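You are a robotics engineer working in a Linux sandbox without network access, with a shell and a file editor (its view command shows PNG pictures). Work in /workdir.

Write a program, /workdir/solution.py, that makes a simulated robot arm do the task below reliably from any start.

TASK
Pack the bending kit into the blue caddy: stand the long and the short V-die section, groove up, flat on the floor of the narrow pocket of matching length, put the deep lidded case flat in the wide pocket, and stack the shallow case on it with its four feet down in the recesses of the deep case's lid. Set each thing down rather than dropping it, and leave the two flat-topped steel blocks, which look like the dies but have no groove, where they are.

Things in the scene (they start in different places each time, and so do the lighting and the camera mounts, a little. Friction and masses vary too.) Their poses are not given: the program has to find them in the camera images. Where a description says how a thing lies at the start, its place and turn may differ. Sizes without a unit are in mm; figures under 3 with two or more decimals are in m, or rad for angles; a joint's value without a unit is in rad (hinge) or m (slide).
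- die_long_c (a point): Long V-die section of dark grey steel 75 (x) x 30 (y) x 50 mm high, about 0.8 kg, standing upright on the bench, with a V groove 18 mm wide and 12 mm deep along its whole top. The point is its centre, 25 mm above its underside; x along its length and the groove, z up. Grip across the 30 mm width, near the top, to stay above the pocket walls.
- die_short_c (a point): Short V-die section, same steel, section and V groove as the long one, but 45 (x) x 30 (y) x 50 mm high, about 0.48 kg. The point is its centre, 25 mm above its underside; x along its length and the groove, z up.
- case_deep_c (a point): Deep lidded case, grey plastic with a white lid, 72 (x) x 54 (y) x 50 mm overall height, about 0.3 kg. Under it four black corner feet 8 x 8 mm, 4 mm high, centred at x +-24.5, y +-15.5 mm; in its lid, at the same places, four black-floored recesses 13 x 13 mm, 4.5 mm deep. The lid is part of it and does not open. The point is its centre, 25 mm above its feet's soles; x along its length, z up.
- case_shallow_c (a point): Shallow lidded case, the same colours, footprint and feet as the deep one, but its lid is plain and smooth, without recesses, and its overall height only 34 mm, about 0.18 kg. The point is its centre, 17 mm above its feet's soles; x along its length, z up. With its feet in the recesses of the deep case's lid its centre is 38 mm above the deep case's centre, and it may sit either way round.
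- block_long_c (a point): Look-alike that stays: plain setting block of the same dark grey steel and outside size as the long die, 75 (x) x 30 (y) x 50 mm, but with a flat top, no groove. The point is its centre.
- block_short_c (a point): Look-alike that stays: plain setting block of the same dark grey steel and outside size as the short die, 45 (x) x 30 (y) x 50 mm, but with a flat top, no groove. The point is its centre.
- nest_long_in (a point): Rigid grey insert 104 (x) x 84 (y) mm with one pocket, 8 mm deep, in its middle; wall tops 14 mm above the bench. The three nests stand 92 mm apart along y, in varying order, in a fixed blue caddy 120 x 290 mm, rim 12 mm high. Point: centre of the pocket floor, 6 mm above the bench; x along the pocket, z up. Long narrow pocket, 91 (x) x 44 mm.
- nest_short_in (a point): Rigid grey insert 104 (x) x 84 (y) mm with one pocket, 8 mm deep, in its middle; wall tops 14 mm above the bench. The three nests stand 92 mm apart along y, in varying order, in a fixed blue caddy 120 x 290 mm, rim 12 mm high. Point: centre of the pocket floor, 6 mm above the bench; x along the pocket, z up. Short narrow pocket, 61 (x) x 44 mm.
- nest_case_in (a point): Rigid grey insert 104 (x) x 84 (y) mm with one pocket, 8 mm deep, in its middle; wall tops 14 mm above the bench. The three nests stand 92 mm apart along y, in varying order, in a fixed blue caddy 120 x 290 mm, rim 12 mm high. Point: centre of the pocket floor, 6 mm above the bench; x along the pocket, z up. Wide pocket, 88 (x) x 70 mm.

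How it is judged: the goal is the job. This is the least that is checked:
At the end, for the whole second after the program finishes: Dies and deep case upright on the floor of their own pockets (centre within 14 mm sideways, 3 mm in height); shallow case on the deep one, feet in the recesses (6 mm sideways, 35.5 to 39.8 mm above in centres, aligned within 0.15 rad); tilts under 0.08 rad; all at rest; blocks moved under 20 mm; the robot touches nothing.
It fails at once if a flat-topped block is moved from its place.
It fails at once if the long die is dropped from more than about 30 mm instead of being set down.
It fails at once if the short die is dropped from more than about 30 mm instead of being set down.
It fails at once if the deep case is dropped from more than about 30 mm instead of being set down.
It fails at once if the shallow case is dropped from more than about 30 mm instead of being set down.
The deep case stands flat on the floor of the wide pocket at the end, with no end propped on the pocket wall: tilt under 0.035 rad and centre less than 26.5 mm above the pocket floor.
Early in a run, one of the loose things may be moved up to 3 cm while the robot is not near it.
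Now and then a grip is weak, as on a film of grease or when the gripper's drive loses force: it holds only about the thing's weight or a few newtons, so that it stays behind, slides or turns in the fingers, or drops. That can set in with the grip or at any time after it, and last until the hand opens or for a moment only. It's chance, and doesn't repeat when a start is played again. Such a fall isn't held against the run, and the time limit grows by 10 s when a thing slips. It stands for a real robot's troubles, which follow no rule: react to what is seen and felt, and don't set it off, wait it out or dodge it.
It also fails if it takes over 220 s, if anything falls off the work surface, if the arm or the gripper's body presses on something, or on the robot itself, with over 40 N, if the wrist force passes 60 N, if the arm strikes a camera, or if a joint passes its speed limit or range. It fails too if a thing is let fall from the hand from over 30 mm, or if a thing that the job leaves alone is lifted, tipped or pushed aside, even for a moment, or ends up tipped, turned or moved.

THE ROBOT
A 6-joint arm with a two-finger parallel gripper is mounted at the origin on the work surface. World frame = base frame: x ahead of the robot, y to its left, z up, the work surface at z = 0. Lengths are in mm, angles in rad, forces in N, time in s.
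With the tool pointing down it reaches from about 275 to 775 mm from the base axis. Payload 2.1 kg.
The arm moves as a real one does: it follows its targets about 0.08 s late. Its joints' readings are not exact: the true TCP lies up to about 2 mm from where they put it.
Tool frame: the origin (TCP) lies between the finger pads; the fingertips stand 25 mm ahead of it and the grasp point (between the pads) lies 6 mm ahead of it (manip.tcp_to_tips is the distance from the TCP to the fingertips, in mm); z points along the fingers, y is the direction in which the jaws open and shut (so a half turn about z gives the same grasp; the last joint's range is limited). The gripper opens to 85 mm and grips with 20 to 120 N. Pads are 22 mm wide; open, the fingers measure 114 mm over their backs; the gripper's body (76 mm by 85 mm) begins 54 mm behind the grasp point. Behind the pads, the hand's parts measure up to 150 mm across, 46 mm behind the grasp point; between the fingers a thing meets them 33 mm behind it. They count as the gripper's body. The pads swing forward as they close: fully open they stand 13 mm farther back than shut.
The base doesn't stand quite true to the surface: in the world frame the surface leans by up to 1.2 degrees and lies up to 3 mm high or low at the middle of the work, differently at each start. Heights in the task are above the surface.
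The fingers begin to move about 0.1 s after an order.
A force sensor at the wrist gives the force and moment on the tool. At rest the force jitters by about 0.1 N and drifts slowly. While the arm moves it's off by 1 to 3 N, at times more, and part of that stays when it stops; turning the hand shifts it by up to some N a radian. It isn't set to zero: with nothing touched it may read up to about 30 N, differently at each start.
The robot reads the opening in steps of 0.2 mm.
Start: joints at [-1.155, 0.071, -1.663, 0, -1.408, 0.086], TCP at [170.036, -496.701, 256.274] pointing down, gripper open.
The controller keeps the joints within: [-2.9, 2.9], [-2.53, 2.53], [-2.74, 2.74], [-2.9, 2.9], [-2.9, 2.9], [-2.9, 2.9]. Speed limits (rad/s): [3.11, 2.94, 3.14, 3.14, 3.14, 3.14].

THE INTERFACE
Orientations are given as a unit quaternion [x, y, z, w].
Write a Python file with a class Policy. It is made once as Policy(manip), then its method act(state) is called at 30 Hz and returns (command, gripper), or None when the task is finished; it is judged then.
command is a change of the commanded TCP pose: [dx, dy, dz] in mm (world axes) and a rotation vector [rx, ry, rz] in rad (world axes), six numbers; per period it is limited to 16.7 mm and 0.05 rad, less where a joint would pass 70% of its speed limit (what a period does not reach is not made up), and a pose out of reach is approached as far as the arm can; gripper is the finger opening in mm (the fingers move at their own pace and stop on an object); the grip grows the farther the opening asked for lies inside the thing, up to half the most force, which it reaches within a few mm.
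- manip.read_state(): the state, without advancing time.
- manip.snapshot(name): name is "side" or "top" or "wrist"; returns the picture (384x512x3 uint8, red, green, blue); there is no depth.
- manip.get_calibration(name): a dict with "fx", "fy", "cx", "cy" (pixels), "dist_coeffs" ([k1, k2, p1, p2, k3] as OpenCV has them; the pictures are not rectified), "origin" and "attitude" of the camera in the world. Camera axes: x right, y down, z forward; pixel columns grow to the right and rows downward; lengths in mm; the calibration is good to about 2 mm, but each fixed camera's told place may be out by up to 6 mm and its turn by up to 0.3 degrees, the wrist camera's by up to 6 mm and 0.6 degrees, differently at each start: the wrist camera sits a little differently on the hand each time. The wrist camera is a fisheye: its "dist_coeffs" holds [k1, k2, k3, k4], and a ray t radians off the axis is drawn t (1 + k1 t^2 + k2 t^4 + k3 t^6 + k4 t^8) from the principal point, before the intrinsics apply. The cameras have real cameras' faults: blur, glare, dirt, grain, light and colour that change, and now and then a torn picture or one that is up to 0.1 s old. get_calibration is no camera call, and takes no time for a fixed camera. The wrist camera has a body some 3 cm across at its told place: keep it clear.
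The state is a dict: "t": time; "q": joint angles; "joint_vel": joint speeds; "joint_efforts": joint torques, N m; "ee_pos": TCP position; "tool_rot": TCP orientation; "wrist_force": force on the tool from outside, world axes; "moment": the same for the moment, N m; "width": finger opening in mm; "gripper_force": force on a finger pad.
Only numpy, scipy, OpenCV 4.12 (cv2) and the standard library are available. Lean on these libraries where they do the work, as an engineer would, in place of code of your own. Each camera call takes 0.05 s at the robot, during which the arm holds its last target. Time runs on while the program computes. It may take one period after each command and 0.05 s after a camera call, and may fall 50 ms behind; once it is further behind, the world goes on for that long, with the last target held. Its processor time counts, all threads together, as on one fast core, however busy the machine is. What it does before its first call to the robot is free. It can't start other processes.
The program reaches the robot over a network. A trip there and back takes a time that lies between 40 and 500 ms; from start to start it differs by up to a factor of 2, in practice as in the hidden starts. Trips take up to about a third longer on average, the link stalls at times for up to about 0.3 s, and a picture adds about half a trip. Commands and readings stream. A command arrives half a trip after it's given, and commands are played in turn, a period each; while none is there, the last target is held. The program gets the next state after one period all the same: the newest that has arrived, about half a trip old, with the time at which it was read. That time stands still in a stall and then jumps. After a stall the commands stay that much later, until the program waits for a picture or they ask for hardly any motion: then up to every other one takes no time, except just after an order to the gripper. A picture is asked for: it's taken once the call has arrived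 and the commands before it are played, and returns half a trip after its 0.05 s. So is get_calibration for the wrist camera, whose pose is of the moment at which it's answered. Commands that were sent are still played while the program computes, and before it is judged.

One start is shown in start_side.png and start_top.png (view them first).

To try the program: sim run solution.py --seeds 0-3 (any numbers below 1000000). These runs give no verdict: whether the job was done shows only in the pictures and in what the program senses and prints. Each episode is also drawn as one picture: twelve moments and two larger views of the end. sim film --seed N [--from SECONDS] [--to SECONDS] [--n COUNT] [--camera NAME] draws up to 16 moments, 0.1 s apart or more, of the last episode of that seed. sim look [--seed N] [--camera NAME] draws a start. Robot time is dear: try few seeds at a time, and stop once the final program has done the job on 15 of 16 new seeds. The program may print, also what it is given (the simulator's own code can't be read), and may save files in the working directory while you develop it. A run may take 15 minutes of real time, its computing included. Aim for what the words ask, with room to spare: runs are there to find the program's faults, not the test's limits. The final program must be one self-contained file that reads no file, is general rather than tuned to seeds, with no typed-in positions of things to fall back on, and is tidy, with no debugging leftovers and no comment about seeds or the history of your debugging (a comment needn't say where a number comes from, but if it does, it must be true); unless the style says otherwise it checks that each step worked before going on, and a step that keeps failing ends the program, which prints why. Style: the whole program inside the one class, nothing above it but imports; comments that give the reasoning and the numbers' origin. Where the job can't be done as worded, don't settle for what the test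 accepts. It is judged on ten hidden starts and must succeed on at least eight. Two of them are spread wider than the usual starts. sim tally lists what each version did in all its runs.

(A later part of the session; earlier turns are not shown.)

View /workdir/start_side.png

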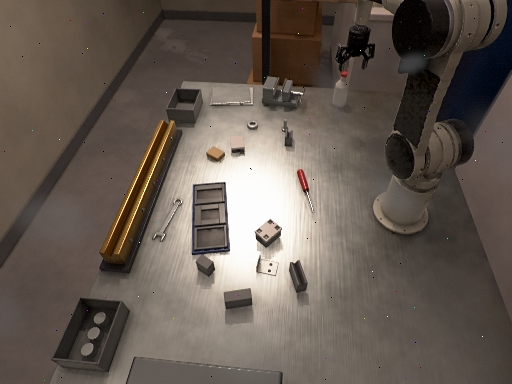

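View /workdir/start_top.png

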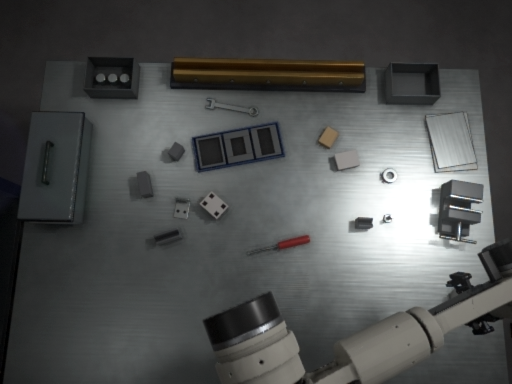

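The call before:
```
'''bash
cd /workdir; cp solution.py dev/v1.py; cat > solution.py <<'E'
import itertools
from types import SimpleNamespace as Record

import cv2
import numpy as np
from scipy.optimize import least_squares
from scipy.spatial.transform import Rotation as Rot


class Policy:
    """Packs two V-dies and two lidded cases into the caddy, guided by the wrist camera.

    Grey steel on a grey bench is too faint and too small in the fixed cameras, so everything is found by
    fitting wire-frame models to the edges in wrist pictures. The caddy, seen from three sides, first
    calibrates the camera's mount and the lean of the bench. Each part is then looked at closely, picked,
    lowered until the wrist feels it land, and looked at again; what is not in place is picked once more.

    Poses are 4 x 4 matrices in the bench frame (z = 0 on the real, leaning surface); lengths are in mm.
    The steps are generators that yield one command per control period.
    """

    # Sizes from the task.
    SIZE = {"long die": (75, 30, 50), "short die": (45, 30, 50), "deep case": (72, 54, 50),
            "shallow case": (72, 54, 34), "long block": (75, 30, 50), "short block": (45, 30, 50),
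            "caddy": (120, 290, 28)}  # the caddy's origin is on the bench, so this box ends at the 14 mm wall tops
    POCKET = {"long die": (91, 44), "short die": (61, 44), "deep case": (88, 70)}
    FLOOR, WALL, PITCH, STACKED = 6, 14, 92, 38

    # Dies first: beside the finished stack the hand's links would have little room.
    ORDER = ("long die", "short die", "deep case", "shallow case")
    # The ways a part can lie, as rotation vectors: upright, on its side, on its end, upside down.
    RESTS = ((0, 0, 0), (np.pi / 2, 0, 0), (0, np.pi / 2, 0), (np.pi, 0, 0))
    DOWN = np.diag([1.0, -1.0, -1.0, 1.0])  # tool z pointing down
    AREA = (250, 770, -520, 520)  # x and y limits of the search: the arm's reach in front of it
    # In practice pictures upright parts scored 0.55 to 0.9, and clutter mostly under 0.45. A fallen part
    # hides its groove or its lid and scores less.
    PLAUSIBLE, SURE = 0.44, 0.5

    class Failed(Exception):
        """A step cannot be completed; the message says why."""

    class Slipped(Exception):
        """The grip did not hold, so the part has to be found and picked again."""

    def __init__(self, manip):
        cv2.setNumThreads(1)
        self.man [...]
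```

View /workdir/pics/m.png

```text
1 True True {'caddy': 0.82, 'deep case': 0.62, 'shallow case': 0.57, 'long block': 0.74, 'long die': 0.58, 'short die': 0.61, 'short block': 0.59} 1.8 4.9 0.1 0.7 1.0 0.4 [639.2  -31.99] 0.07
2 True True {'caddy': 0.89, 'deep case': 0.55, 'shallow case': 0.73, 'long block': 0.76, 'long die': 0.69, 'short die': 0.61, 'short block': 0.67} 1.8 4.9 0.4 0.2 0.6 0.9 [459.43  22.99] 0.07
3 True True {'caddy': 0.86, 'deep case': 0.67, 'shallow case': 0.67, 'long block': 0.78, 'long die': 0.63, 'short die': 0.58, 'short block': 0.54} 1.8 4.9 0.7 0.5 0.6 0.5 [400.   0.] 0.07
4 True True {'caddy': 0.86, 'deep case': 0.77, 'shallow case': 0.58, 'long block': 0.76, 'long die': 0.63, 'short die': 0.63, 'short block': 0.62} 1.8 4.8 0.2 0.1 0.8 0.5 [454.83  68.74] 0.07
5 True True {'caddy': 0.85, 'deep case': 0.73, 'shallow case': 0.7, 'long die': 0.65, 'short die': 0.7, 'long block': 0.67, 'short block': 0.69} 2.1 5.5 0.8 [400.   0.] 0.07
6 True True {'caddy': 0.81, 'deep case': 0.64, 'shallow case': 0.68, 'long block': 0.78, 'long die': 0.71, 'short die': 0.71, 'short block': 0.55} 2.1 5.2 0.3 0.5 0.3 [660.   0.] 0.08
7 True True {'caddy': 0.9, 'deep case': 0.67, 'shallow case': 0.83, 'long die': 0.63, 'short die': 0.59, 'long block': 0.54, 'short block': 0.56} 2.2 5.4 0.2 0.5 0.1 1.2 [372.43  75.49] 0.06
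8 True True {'caddy': 0.91, 'deep case': 0.82, 'shallow case': 0.73, 'long die': 0.7, 'short die': 0.63, 'long block': 0.63, 'short block': 0.61} 2.1 5.3 0.6 0.4 0.9 0.3 [375.73  56.79] 0.07
9 True True {'caddy': 0.89, 'deep case': 0.74, 'shallow case': 0.63, 'long block': 0.66, 'long die': 0.56, 'short die': 0.52, 'short block': 0.6} 2.1 5.8 0.8 0.7 0.8 0.3 [439.45 -21.99] 0.07
10 True True {'caddy': 0.78, 'deep case': 0.71, 'shallow case': 0.85, 'long die': 0.69, 'long block': 0.64, 'short die': 0.59, 'short block': 0.51} 2.1 5.5 0.2 0.8 0.0 0.5 [659.18 -32.99] 0.07
```

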